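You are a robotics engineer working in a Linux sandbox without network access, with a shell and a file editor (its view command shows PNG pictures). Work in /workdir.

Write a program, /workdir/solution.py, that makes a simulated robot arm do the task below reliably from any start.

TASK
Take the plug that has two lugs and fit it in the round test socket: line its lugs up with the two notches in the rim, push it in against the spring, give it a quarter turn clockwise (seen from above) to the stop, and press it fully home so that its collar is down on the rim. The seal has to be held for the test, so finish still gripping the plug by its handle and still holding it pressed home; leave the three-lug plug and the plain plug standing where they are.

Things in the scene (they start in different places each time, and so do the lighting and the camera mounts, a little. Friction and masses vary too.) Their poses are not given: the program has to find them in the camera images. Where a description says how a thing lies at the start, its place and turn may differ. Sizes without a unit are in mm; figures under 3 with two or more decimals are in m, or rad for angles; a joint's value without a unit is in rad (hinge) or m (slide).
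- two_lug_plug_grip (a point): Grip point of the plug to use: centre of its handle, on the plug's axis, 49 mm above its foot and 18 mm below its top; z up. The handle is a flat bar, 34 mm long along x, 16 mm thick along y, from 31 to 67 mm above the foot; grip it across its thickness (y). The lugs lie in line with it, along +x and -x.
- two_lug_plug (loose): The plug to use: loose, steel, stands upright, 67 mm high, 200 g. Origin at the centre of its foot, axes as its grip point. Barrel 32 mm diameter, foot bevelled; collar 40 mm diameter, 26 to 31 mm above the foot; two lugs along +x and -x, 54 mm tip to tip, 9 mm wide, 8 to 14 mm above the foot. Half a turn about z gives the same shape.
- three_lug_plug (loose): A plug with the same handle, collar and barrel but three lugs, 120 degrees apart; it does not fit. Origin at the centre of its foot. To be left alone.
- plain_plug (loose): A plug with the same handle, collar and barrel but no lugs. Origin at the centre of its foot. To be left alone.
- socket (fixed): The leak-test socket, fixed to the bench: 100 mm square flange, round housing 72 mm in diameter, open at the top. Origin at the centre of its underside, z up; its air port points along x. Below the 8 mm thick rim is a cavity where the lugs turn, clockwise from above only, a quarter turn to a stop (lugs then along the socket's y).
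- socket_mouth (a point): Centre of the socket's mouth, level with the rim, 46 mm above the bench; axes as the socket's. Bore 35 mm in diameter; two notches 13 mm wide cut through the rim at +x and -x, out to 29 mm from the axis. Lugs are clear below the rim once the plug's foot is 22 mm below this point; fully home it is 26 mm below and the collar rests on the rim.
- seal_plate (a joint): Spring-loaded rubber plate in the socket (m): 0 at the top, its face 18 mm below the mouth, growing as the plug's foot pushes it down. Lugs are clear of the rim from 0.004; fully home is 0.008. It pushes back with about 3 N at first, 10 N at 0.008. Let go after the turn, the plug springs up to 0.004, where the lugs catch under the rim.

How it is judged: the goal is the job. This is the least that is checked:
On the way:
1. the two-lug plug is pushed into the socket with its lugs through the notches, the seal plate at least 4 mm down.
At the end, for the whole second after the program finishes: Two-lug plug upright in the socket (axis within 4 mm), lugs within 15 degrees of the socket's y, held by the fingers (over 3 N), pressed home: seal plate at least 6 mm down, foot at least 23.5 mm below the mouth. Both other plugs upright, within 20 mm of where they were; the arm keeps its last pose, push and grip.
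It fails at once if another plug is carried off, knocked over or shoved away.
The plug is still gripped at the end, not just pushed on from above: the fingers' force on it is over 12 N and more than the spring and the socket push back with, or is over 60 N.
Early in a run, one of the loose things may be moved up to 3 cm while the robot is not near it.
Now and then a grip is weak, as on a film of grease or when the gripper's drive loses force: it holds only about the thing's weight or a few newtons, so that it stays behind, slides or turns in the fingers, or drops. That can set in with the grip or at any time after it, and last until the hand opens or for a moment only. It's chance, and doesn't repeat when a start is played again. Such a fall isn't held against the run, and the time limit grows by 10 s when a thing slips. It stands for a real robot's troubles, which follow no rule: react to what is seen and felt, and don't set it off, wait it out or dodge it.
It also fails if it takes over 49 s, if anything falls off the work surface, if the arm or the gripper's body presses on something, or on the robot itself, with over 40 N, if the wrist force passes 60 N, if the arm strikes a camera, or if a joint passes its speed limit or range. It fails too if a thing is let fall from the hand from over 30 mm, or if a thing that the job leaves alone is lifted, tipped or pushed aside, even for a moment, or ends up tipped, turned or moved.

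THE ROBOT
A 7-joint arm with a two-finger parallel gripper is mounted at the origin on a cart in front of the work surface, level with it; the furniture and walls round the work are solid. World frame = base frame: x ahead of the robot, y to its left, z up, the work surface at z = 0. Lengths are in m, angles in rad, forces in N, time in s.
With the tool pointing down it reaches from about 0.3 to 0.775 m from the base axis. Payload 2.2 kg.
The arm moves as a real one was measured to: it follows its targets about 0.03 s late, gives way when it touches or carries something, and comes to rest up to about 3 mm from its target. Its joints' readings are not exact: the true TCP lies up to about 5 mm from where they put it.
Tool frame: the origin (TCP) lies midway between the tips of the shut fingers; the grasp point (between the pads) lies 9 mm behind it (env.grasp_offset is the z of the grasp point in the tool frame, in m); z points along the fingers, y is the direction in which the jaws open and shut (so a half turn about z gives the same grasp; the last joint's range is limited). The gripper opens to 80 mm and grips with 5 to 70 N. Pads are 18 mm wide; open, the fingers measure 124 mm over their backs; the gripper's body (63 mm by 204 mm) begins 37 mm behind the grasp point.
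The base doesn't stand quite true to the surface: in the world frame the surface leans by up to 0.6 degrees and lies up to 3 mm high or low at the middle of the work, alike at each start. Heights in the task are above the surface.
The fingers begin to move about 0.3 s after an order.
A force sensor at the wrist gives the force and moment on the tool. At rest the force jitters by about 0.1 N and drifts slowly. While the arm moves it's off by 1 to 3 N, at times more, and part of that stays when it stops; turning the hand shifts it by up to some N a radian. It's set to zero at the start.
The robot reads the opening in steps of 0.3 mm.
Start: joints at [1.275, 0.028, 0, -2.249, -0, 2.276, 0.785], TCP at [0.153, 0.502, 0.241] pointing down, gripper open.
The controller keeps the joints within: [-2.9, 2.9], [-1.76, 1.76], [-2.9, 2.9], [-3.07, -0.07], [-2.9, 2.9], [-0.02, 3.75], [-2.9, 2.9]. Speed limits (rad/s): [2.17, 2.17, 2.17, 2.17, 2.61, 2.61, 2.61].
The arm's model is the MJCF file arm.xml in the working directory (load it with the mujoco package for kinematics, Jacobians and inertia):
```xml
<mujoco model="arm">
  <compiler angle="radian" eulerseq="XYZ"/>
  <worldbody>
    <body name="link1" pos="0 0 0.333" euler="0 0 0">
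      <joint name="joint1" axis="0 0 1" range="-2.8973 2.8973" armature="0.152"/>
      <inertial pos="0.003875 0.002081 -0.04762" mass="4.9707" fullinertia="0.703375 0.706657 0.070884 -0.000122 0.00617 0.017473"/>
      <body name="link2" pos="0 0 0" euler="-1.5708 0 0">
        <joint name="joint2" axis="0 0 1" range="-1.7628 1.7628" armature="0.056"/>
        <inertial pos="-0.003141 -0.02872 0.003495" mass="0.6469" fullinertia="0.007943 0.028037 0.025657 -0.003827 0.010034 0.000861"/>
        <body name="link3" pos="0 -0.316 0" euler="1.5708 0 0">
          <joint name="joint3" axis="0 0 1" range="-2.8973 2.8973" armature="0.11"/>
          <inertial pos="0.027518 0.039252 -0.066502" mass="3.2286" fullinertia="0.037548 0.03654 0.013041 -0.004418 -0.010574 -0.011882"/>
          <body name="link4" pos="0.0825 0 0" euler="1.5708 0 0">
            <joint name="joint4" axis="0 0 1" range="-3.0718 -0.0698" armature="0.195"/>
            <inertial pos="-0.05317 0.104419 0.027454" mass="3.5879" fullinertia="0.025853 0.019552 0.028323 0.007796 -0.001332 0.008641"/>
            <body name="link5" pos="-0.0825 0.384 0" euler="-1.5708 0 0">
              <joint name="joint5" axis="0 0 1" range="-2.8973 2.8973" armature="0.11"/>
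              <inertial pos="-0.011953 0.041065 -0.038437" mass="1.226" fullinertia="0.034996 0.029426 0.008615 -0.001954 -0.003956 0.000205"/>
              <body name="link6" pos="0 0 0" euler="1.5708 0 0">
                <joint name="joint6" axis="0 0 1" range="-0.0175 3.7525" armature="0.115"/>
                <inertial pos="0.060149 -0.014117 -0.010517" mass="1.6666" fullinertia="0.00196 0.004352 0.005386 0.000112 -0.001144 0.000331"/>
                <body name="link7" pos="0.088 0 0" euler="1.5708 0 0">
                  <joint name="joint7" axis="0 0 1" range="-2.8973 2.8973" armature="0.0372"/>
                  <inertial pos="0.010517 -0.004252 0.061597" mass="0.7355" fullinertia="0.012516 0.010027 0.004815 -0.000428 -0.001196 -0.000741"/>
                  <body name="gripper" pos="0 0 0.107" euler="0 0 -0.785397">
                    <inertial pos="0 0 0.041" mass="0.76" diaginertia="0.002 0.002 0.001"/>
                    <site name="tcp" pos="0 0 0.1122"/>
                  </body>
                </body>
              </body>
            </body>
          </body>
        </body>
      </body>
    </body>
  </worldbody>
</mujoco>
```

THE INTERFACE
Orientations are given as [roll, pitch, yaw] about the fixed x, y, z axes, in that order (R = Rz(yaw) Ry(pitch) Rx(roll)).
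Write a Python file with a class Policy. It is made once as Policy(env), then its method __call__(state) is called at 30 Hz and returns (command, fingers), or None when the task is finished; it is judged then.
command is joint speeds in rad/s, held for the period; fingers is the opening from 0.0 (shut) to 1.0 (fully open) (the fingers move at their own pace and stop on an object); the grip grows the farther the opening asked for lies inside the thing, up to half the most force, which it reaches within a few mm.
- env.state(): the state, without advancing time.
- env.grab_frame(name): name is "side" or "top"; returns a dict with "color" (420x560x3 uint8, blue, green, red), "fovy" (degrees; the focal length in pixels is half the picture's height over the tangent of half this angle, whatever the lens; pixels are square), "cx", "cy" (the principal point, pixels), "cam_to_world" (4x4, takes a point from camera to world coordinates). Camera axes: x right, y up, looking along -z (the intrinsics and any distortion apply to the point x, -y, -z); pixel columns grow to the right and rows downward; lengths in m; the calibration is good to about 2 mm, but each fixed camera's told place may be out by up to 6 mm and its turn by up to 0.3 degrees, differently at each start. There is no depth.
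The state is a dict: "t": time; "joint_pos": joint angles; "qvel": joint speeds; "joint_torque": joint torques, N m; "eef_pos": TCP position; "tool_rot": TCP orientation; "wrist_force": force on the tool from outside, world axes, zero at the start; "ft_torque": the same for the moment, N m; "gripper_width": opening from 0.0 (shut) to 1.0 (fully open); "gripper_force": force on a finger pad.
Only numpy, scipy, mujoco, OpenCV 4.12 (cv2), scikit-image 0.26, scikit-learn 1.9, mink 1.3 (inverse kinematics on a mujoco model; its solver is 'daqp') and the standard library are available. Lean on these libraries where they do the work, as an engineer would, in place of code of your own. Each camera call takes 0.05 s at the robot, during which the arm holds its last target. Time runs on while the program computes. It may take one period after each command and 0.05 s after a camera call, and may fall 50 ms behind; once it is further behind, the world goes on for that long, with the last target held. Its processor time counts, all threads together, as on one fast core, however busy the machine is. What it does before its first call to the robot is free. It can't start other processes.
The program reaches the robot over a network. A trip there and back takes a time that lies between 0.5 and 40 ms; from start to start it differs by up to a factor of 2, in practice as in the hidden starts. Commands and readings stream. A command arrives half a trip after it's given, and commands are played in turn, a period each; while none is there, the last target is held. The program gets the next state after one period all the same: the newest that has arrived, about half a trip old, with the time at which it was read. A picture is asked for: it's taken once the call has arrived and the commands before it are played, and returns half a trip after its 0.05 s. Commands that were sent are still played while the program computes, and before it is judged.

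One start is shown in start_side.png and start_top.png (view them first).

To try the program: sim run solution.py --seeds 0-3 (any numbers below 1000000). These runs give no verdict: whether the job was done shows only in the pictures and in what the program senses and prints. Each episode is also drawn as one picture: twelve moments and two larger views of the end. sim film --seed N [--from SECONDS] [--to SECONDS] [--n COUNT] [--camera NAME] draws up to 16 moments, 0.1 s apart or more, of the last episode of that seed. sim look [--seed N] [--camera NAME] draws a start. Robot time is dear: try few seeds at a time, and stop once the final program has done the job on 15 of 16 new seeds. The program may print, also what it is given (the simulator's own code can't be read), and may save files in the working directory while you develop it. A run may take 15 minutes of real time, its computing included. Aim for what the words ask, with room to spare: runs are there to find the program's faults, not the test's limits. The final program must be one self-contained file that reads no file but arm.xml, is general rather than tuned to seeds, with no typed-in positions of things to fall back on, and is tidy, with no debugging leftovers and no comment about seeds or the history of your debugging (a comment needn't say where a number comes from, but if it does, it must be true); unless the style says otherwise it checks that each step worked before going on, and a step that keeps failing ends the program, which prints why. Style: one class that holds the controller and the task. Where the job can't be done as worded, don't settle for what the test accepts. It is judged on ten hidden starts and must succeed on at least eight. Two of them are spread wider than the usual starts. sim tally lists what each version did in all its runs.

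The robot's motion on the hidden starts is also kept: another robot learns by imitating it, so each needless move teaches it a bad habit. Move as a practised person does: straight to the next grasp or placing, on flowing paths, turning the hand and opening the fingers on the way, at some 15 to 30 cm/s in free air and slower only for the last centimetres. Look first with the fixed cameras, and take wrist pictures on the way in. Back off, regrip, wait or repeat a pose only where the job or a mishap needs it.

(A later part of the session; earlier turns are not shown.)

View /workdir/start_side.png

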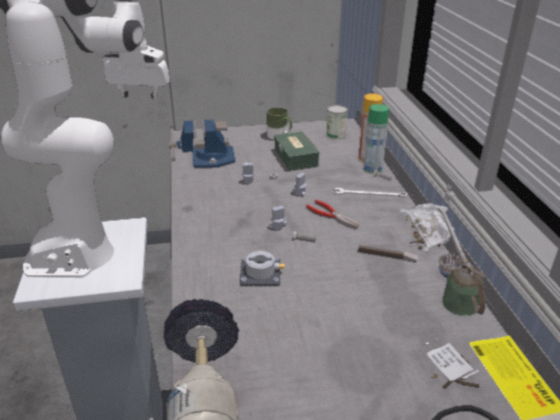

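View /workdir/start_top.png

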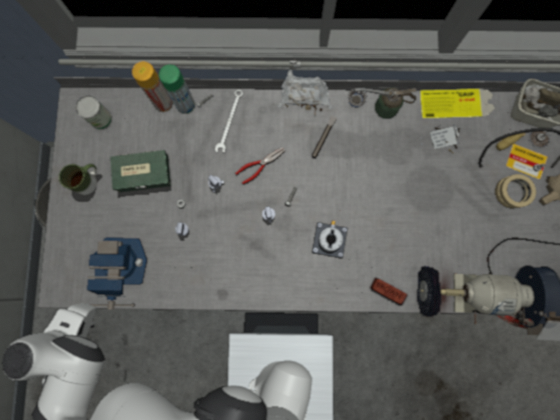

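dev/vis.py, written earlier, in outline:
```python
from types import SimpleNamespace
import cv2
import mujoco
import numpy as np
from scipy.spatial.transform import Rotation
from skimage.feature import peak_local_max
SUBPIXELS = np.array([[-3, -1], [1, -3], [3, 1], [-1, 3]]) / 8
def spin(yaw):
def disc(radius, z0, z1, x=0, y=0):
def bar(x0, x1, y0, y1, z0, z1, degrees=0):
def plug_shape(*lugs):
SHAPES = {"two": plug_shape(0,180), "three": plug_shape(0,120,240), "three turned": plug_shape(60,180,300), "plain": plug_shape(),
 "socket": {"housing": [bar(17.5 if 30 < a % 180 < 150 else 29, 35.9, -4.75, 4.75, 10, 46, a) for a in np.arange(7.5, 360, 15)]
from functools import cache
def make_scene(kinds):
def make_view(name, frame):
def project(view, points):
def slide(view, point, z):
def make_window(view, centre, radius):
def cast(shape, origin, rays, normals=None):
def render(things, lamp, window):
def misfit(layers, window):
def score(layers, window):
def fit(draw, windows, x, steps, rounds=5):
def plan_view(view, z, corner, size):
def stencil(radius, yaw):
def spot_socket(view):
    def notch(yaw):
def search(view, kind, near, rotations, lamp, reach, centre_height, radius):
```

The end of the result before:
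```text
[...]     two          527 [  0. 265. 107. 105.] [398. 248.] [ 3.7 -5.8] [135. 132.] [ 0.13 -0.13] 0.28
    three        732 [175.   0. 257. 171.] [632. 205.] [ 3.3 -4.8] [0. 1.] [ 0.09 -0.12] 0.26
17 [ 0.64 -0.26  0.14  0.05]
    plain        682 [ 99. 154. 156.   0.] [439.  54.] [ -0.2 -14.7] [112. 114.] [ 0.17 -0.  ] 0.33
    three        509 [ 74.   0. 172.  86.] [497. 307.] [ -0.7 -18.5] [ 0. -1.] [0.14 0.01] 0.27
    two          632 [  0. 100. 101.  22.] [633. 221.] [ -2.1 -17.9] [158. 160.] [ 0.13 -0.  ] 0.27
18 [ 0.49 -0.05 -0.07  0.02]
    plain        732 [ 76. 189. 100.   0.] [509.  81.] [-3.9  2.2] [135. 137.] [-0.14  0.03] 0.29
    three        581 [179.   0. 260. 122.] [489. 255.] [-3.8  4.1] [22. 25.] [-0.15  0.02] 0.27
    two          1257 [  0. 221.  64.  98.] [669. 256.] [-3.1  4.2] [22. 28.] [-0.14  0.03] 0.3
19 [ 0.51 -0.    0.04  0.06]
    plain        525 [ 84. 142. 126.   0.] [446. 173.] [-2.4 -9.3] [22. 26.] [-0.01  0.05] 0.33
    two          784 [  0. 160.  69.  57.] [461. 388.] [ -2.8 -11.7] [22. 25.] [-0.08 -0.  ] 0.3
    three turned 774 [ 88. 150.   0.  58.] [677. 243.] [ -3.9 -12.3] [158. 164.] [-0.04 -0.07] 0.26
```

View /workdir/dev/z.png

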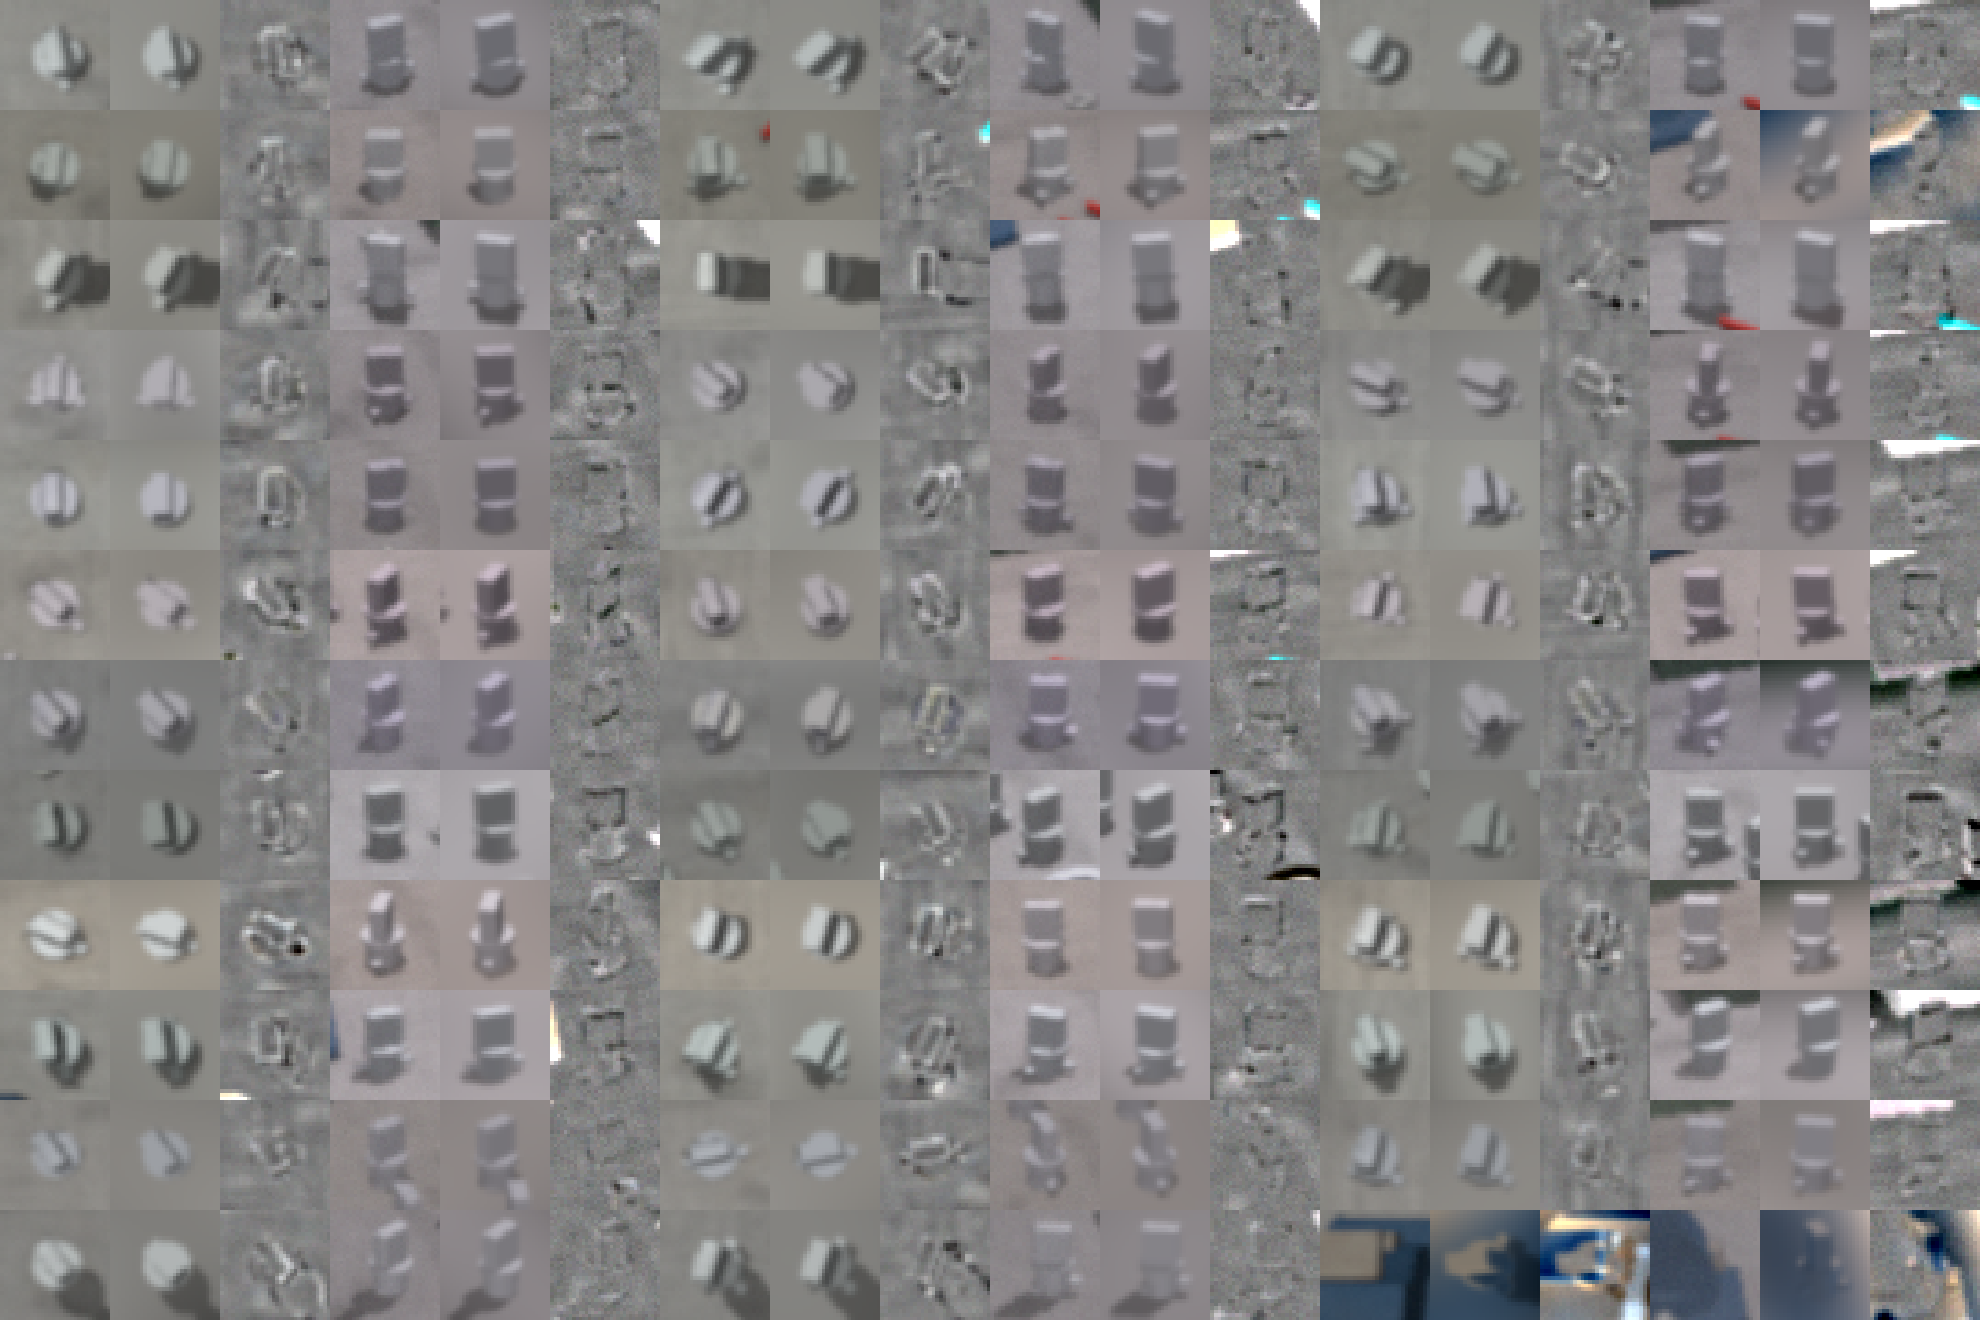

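```bash
cd /workdir/dev; cat > exp.py <<'E'
import numpy as np, pickle, mujoco, mink
from scipy.spatial.transform import Rotation
DT=1/30
class Policy:
    def __init__(s, env):
        s.env=env; s.m=mujoco.MjModel.from_xml_path('arm.xml'); s.c=mink.Configuration(s.m)
        s.ft=mink.FrameTask('tcp','site',1,.5); s.pt=mink.PostureTask(s.m,[0,0,.03,0,0,0,0])
        s.log=[];s.fr=[];s.g=s.run();s.f=1
    def __call__(s,st):
        s.st=st
        try: next(s.g)
        except StopIteration:
            pickle.dump((s.log,s.fr),open('/workdir/dev/exp.pkl','wb'));return None
        s.ft.set_target(mink.SE3.from_rotation_and_translation(mink.SO3.from_rpy_radians(np.pi,0,s.p[3]),s.p[:3]))
        v=mink.solve_ik(s.c,[s.ft,s.pt],DT,'daqp',1e-6);s.c.integrate_inplace(v,DT)
        s.log.append(dict(st,ref=s.p.copy(),q=s.c.q.copy()))
        return v,s.f
    def mv(s,p,T):
        a=s.p.copy();n=int(T*30)
        for i in range(1,n+1):
            u=i/n;s.p=a+(np.array(p)-a)*u**3*(10-15*u+6*u*u);yield
    def pic(s): s.fr.append((s.st,{n:s.env.grab_frame(n) for n in('side','top')}))
    def run(s):
        s.c.update(s.st['joint_pos']);s.pt.set_target(s.st['joint_pos']);s.p=np.r_[s.st['eef_pos'],s.st['tool_rot'][2]]
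        s.pic();s.f=.65;y=np.radians(13);P=[.466,.142]
        yield from s.mv([*P,.11,y],2.2);yield from s.mv(s.p,.4);s.pic()
        yield from s.mv([*P,.04,y],.9);yield from s.mv(s.p,.3);s.pic();s.f=0
        yield from s.mv(s.p,1.1);s.pic()
        yield from s.mv([*P,.13,y],.9);yield from s.mv(s.p,.3);s.pic();y=np.radians(-33.4);P=[.612,-.266+.012]
        yield from s.mv([*P,.10,y],2.2);yield from s.mv(s.p,.4);s.pic()
        f0=s.st['wrist_force'][2]
        while s.st['wrist_force'][2]-f0<18 and s.p[2]>.05: s.p[2]-=.0004;yield
        yield from s.mv(s.p,.4);s.pic()
        yield from s.mv([*P,.10,y],.8)
        for d in([.004,0,0,0],[0,-.004,0,0],[-.004,0,0,0]): yield from s.mv(s.p+d,.6)
E
cd ..; sim run dev/exp.py --seeds 0; cd dev; cat > p.py <<'E'
import pickle,numpy as np,cv2
from vis import *
L,F=pickle.load(open('exp.pkl','rb'));np.set_printoptions(suppress=True,linewidth=200)
for l in L[::5]: print('%.2f'%l['t'],(l['ref'][:3]*1e3).round(1),((l['eef_pos']-l['ref'][:3])*1e3).round(1),np.degrees([l['tool_rot'][0]%(2*np.pi)-np.pi,l['tool_rot'][1],l['tool_rot'][2]-l['ref'][3]]).round(1),l['wrist_force'].round(1),l['ft_torque'].round(2),round(l['gripper_width']*80,1),round(l['gripper_force'],1))
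R=[]
for n in('side','top'):
    r=[]
    for st,f in F+F[:1]:
        u,v=project(make_view(n,f[n]),st['eef_pos']).astype(int);h=40
        r.append(cv2.resize(f[n]['color'][v-h:v+h,u-h:u+h],(480,480),interpolation=cv2.INTER_CUBIC))
    R+=[np.hstack(r[:4]),np.hstack(r[4:])]
cv2.imwrite('z.png',np.vstack(R))
E
python p.py; python -c "import matplotlib"
```

View /workdir/dev/z.png

```text
seed 0: ran (15.54 s)
  peaks (forces smoothed over 0.04 s; joint_speed as a share of its limit): {'wrist_N': 16.74, 'joint_speed': 0.42}
seed 0 drawn, picture: /workdir/pics/film_21_0.png
1 run
0.00 [152.9 501.3 240.5] [-0.  0.  0.] [0.  0.1 0. ] [0. 0. 0.] [-0. -0. -0.] 79.9 0.0
0.27 [154.9 498.9 239.7] [-1.4  2.4  0.8] [0.  0.  0.3] [-0.4  0.1  0. ] [ 0.02  0.04 -0.  ] 79.9 0.0
0.43 [164.  488.5 235.9] [-4.4  7.   1.5] [0.  0.2 0.7] [-0.8  0.3  0.7] [0.07 0.07 0.01] 79.0 0.0
0.60 [182.8 466.9 228. ] [-7.4 11.   3.4] [-0.   0.2  1.3] [-1.5  0.6  0.2] [0.07 0.06 0.01] 64.3 0.0
0.77 [211.7 433.8 216. ] [-10.3  14.7   4.9] [-0.   0.3  1.8] [-2.6 -0.   2.3] [ 0.08  0.05 -0.  ] 52.6 0.0
0.93 [249.  391.  200.5] [-12.3  16.9   5.9] [0.  0.3 2.2] [ 0.  -0.3 -1.7] [0.05 0.02 0.  ] 52.0 0.0
1.10 [291.7 342.  182.7] [-13.6  17.5   6.6] [0.  0.2 2.3] [ 1.3  0.  -0.6] [ 0.06 -0.03 -0.01] 52.0 0.0
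1.27 [336.  291.2 164.2] [-14.4  15.8   8. ] [0.  0.1 2.2] [ 0.6 -0.5  0.1] [-0.03 -0.04 -0.02] 52.0 0.0
1.43 [377.9 243.1 146.7] [-13.5  13.8   6.5] [0.  0.1 2. ] [ 2.8 -2.7 -0.9] [-0.04 -0.08 -0.02] 52.0 0.0
1.60 [413.7 202.  131.8] [-11.2  10.3   5. ] [-0.  -0.   1.6] [ 2.7 -0.7  0.6] [-0.09 -0.13 -0.03] 52.0 0.0
1.77 [440.6 171.1 120.6] [-7.5  6.4  3.6] [-0.1 -0.   1.2] [ 2.4 -0.3 -1.1] [-0.1  -0.14 -0.03] 52.0 0.0
1.93 [457.4 151.8 113.6] [-3.9  2.6  1.8] [-0.1 -0.   0.7] [ 4.1 -2.5  0.1] [-0.11 -0.14 -0.03] 52.0 0.0
2.10 [464.8 143.4 110.5] [-0.9 -0.1  0.7] [-0.1  0.   0.2] [ 2.7 -2.5  0.3] [-0.1  -0.14 -0.03] 52.0 0.0
2.27 [466. 142. 110.] [ 0.4 -0.9  0.3] [-0.  0.  0.] [ 2.5 -2.2  0.1] [-0.07 -0.11 -0.02] 52.0 0.0
2.43 [466. 142. 110.] [ 0.2 -0.3  0.3] [-0.  0.  0.] [ 2.4 -2.1 -0.3] [-0.05 -0.1  -0.02] 52.0 0.0
2.60 [466. 142. 110.] [ 0.3 -0.3  0.3] [-0. -0.  0.] [ 2.4 -2.1 -0.2] [-0.05 -0.09 -0.02] 52.0 0.0
2.87 [466.  142.  109.2] [ 0.3 -0.3  1.1] [-0. -0.  0.] [ 2.4 -2.2 -0.1] [-0.06 -0.1  -0.03] 52.0 0.0
3.03 [466.  142.   98.9] [ 0.  -0.4  7.8] [-0.   0.1  0. ] [ 3.  -2.6  1.9] [-0.04 -0.12 -0.02] 52.0 0.0
3.20 [466.  142.   77.4] [-0.9 -0.7 10.1] [-0.   0.1  0. ] [ 2.1 -2.8  0.3] [-0.06 -0.08 -0.02] 52.0 0.0
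3.37 [466.  142.   54.7] [-0.8 -0.7  7.1] [-0.1  0.1  0. ] [ 2.4 -3.2 -0.5] [-0.07 -0.1  -0.02] 52.0 0.0
3.53 [466.  142.   41.8] [-0.2 -0.6  1.8] [-0.1  0.1  0. ] [ 3.1 -2.  -1.6] [-0.05 -0.09 -0.02] 52.0 0.0
3.70 [466. 142.  40.] [ 0.3 -0.4 -0.9] [-0.1 -0.   0. ] [ 2.4 -2.4  0. ] [-0.05 -0.1  -0.03] 52.0 0.0
3.87 [466. 142.  40.] [ 0.9 -0.2 -0.5] [-0.1 -0.1  0. ] [ 2.5 -2.3 -0.2] [-0.05 -0.09 -0.03] 52.0 0.0
4.13 [466. 142.  40.] [ 0.9 -0.2 -0.5] [-0.1 -0.1  0. ] [ 2.5 -2.5  0. ] [-0.06 -0.09 -0.02] 52.0 0.0
4.30 [466. 142.  40.] [ 1.  -0.2 -0.5] [-0.1 -0.1  0. ] [ 2.5 -2.2 -0.1] [-0.05 -0.09 -0.03] 52.0 0.0
4.47 [466. 142.  40.] [ 1.  -0.2 -0.5] [-0.1 -0.1  0. ] [ 2.5 -2.2 -0.3] [-0.05 -0.1  -0.02] 48.8 0.0
4.63 [466. 142.  40.] [ 1.  -0.2 -0.5] [-0.1 -0.1  0. ] [ 2.6 -2.1 -0.1] [-0.06 -0.1  -0.02] 33.2 0.0
4.80 [466. 142.  40.] [ 1.  -0.2 -0.5] [-0.1 -0.1  0. ] [ 2.7 -2.9 -0. ] [-0.19 -0.13 -0.04] 16.5 0.3
4.97 [466. 142.  40.] [ 1.  -0.3 -0.5] [-0.1 -0.1  0. ] [ 2.6 -2.3 -0.9] [-0.09 -0.1  -0.02] 15.9 35.0
5.13 [466. 142.  40.] [ 1.  -0.2 -0.5] [-0.1 -0.1  0. ] [ 2.5 -2.5 -0.8] [-0.1  -0.1  -0.04] 15.9 35.0
5.41 [466.  142.   42.3] [ 1.  -0.3 -2.8] [-0.1 -0.1  0. ] [ 2.6 -2.2 -1.5] [-0.08 -0.13 -0.02] 15.9 35.0
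5.58 [466.  142.   58.9] [  1.9   0.1 -13.1] [-0.  -0.2  0. ] [ 2.1 -2.1 -3.4] [-0.05 -0.1  -0.03] 15.9 35.0
5.74 [466.  142.   88.1] [  2.8   0.4 -13.5] [-0.  -0.3  0. ] [ 3.3 -3.  -1.3] [-0.03 -0.12 -0.03] 15.9 35.0
5.91 [466.  142.  115.8] [ 2.   0.2 -8.5] [-0.  -0.2  0. ] [ 3.2 -2.8 -1.1] [-0.04 -0.1  -0.02] 15.9 35.0
6.08 [466. 142. 129.] [ 1.4 -0.  -2. ] [-0.  -0.1  0. ] [ 2.6 -1.5 -0.8] [-0.06 -0.11 -0.02] 15.9 35.0
6.24 [466. 142. 130.] [ 0.7 -0.2 -0.3] [-0. -0.  0.] [ 2.4 -2.2 -2.2] [-0.06 -0.11 -0.03] 15.9 35.0
6.41 [466. 142. 130.] [ 0.2 -0.3 -0.7] [-0.  0.  0.] [ 2.6 -2.1 -2.3] [-0.06 -0.1  -0.02] 15.9 35.0
6.67 [466.1 141.7 130. ] [ 0.1  0.  -0.7] [-0.   0.   0.1] [ 2.5 -2.1 -2.1] [-0.06 -0.1  -0.02] 15.9 35.0
6.84 [468.2 136.2 129.6] [-1.4  3.6 -0.3] [-0.   0.   0.4] [ 2.7 -1.7 -1.8] [ 0.03 -0.08 -0.03] 15.9 35.0
7.01 [474.1 120.  128.3] [-3.7  7.7  0.3] [-0.   0.1  0.7] [ 2.  -1.7 -1.5] [ 0.03 -0.06 -0.03] 15.9 35.0
7.17 [484.8  90.9 126.1] [-5.4 12.1  0.6] [-0.   0.   1.1] [ 1.7 -0.9 -1.3] [ 0.04 -0.07 -0.02] 15.9 35.0
7.34 [500.   49.8 123. ] [-6.9 15.6  1. ] [-0.  -0.   1.4] [ 4.5 -2.7 -1.6] [ 0.01 -0.09 -0.03] 15.9 35.0
7.51 [518.6  -0.6 119.2] [-8.  17.6  1. ] [-0.1 -0.3  1.7] [ 2.  -2.2 -2.5] [-0.02 -0.11 -0.04] 15.9 35.0
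7.67 [539. -56. 115.] [-8.9 17.8  0.9] [-0.1 -0.3  1.9] [ 0.9 -3.4 -2.6] [-0.09 -0.09 -0.04] 15.9 35.0
7.84 [ 559.4 -111.4  110.8] [-8.9 16.9  0.8] [-0.1 -0.3  1.8] [ 3.4 -3.4 -1.6] [-0.12 -0.12 -0.04] 15.9 35.0
8.01 [ 578.  -161.8  107. ] [-8.2 14.5  0.3] [-0.1 -0.4  1.6] [ 2.  -5.8 -2.9] [-0.17 -0.14 -0.05] 15.9 35.0
8.18 [ 593.2 -202.9  103.9] [-6.8 10.8 -0.2] [-0.1 -0.3  1.2] [ 1.5 -4.1 -1.8] [-0.2  -0.15 -0.05] 15.9 35.0
8.34 [ 603.9 -232.   101.7] [-4.7  6.6 -0.7] [-0.1 -0.3  0.8] [ 2.2 -6.4 -0.8] [-0.24 -0.14 -0.05] 15.9 35.0
8.51 [ 609.8 -248.2  100.4] [-2.5  2.5 -1.2] [-0.1 -0.2  0.4] [ 2.3 -4.2 -2.3] [-0.22 -0.15 -0.05] 15.9 35.0
8.68 [ 611.9 -253.7  100. ] [-0.7 -0.2 -1.3] [-0.1 -0.2  0.1] [ 2.6 -5.6 -2.5] [-0.2  -0.14 -0.06] 15.9 35.0
8.84 [ 612. -254.  100.] [-0.1 -0.3 -1.2] [-0.1 -0.1  0. ] [ 2.2 -4.7 -2.4] [-0.13 -0.1  -0.05] 15.9 35.0
9.01 [ 612. -254.  100.] [ 0.  -0.1 -1.3] [-0.  -0.1  0. ] [ 2.3 -4.8 -2.1] [-0.14 -0.11 -0.05] 15.9 35.0
9.18 [ 612. -254.  100.] [-0.  -0.1 -1.3] [-0.  -0.1  0. ] [ 2.3 -4.9 -2.1] [-0.14 -0.11 -0.05] 15.9 35.0
9.44 [ 612. -254.   98.] [-0.2 -0.   0.1] [-0.1 -0.1  0. ] [ 2.2 -4.7 -1.4] [-0.15 -0.12 -0.05] 15.9 35.0
9.61 [ 612. -254.   96.] [-0.8  0.2 -0.4] [-0.1  0.1  0. ] [ 2.8 -5.1 -1.7] [-0.15 -0.11 -0.05] 15.9 35.0
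9.78 [ 612. -254.   94.] [-0.6  0.2 -0.2] [-0.1  0.1  0. ] [ 2.3 -5.  -2. ] [-0.15 -0.13 -0.06] 15.9 35.0
9.94 [ 612. -254.   92.] [-0.7  0.2 -0.2] [-0.1  0.1  0. ] [ 2.2 -4.7 -2.1] [-0.16 -0.12 -0.05] 15.9 35.0
10.11 [ 612. -254.   90.] [-0.7  0.1 -0.2] [-0.1  0.1  0. ] [ 2.4 -4.9 -2. ] [-0.14 -0.12 -0.06] 15.9 35.0
10.28 [ 612. -254.   88.] [-0.7  0.2 -0.2] [-0.1  0.1  0. ] [ 2.1 -5.2 -2. ] [-0.15 -0.12 -0.05] 15.9 35.0
10.44 [ 612. -254.   86.] [-0.4  0.   1.5] [-0.1  0.   0. ] [ 1.8 -4.5  1.6] [-0.08 -0.02 -0.05] 15.9 35.0
10.61 [ 612. -254.   84.] [-0.2 -0.1  3.4] [-0.1 -0.   0. ] [ 1.1 -4.6  5.1] [-0.01  0.14 -0.05] 15.9 35.0
10.78 [ 612. -254.   82.] [ 0.1 -0.2  5.3] [-0.1 -0.1  0. ] [ 0.4 -4.3  8.8] [ 0.07  0.29 -0.04] 15.9 35.0
10.94 [ 612. -254.   80.] [ 0.3 -0.3  7.2] [-0.1 -0.1  0. ] [-0.  -4.1 12.2] [ 0.15  0.42 -0.03] 15.9 35.0
11.11 [ 612. -254.   78.] [ 0.6 -0.4  9.1] [-0.  -0.1  0. ] [-0.8 -3.9 15.6] [ 0.23  0.56 -0.03] 15.9 35.0
11.28 [ 612. -254.   78.] [ 0.7 -0.5  9.1] [-0.  -0.1  0. ] [-0.9 -3.7 16.3] [ 0.26  0.59 -0.04] 15.9 35.0
11.44 [ 612. -254.   78.] [ 0.7 -0.4  9.1] [-0.  -0.1  0. ] [-0.8 -3.7 16.3] [ 0.26  0.59 -0.03] 15.9 35.0
11.71 [ 612.  -254.    78.4] [ 0.7 -0.4  8.7] [-0.  -0.1  0. ] [-0.9 -3.7 16.4] [ 0.26  0.6  -0.03] 15.9 35.0
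11.88 [ 612.  -254.    82.6] [ 0.8 -0.6  4.6] [-0.  -0.2  0. ] [-0.4 -3.8 12.1] [ 0.22  0.48 -0.03] 15.9 35.0
12.04 [ 612.  -254.    90.7] [ 1.1 -0.5 -3.1] [-0.  -0.2  0. ] [ 2.6 -4.8 -1. ] [-0.1  -0.19 -0.05] 15.9 35.0
12.21 [ 612.  -254.    97.7] [ 1.2 -0.6 -5.6] [-0.  -0.2  0. ] [ 2.5 -5.5 -2.2] [-0.14 -0.12 -0.05] 15.9 35.0
12.38 [ 612. -254.  100.] [ 1.2 -0.6 -0.2] [-0.  -0.1  0. ] [ 2.2 -4.7 -1.4] [-0.15 -0.11 -0.05] 15.9 35.0
12.54 [ 612.3 -254.   100. ] [-0.3 -0.1 -1.4] [-0.1  0.1  0. ] [ 2.3 -4.6 -2.3] [-0.13 -0.09 -0.06] 15.9 35.0
12.71 [ 614. -254.  100.] [-1.5 -0.1 -1. ] [-0.1 -0.   0. ] [ 2.2 -5.1 -2. ] [-0.14 -0.11 -0.05] 15.9 35.0
12.88 [ 615.7 -254.   100. ] [-0.9 -0.2 -1. ] [ 0.  -0.1  0. ] [ 2.4 -4.8 -2. ] [-0.15 -0.15 -0.05] 15.9 35.0
13.04 [ 616. -254.  100.] [-0.3 -0.4 -1.4] [ 0.  -0.1  0. ] [ 2.6 -5.1 -1.9] [-0.16 -0.14 -0.05] 15.9 35.0
13.21 [ 616.  -254.8  100. ] [-0.2  0.4 -1.3] [ 0.  -0.1  0. ] [ 2.5 -5.  -2. ] [-0.16 -0.12 -0.04] 15.9 35.0
13.38 [ 616.  -256.8  100. ] [-0.   1.5 -1. ] [ 0.  -0.1 -0. ] [ 2.4 -4.5 -2.2] [-0.13 -0.13 -0.04] 15.9 35.0
13.54 [ 616. -258.  100.] [-0.2  0.3 -1.2] [ 0.  -0.1 -0.1] [ 2.1 -4.7 -2.2] [-0.17 -0.11 -0.04] 15.9 35.0
13.71 [ 615.9 -258.   100. ] [ 0.   0.  -1.2] [ 0.  -0.1 -0.1] [ 2.3 -4.9 -2.1] [-0.15 -0.11 -0.05] 15.9 35.0
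13.88 [ 614.4 -258.   100. ] [ 1.4  0.1 -1.2] [ 0.  -0.1 -0.1] [ 2.3 -4.8 -2. ] [-0.15 -0.12 -0.05] 15.9 35.0
14.04 [ 612.5 -258.   100. ] [ 1.8  0.  -2.2] [-0.   0.  -0.1] [ 2.3 -4.5 -2.3] [-0.14 -0.12 -0.05] 15.9 35.0
14.21 [ 612. -258.  100.] [ 0.9 -0.1 -1.7] [-0.   0.1 -0.1] [ 2.4 -4.9 -1.8] [-0.16 -0.11 -0.04] 15.9 35.0
Traceback (most recent call last):
  File "<string>", line 1, in <module>
    import matplotlib
ModuleNotFoundError: No module named 'matplotlib'
```

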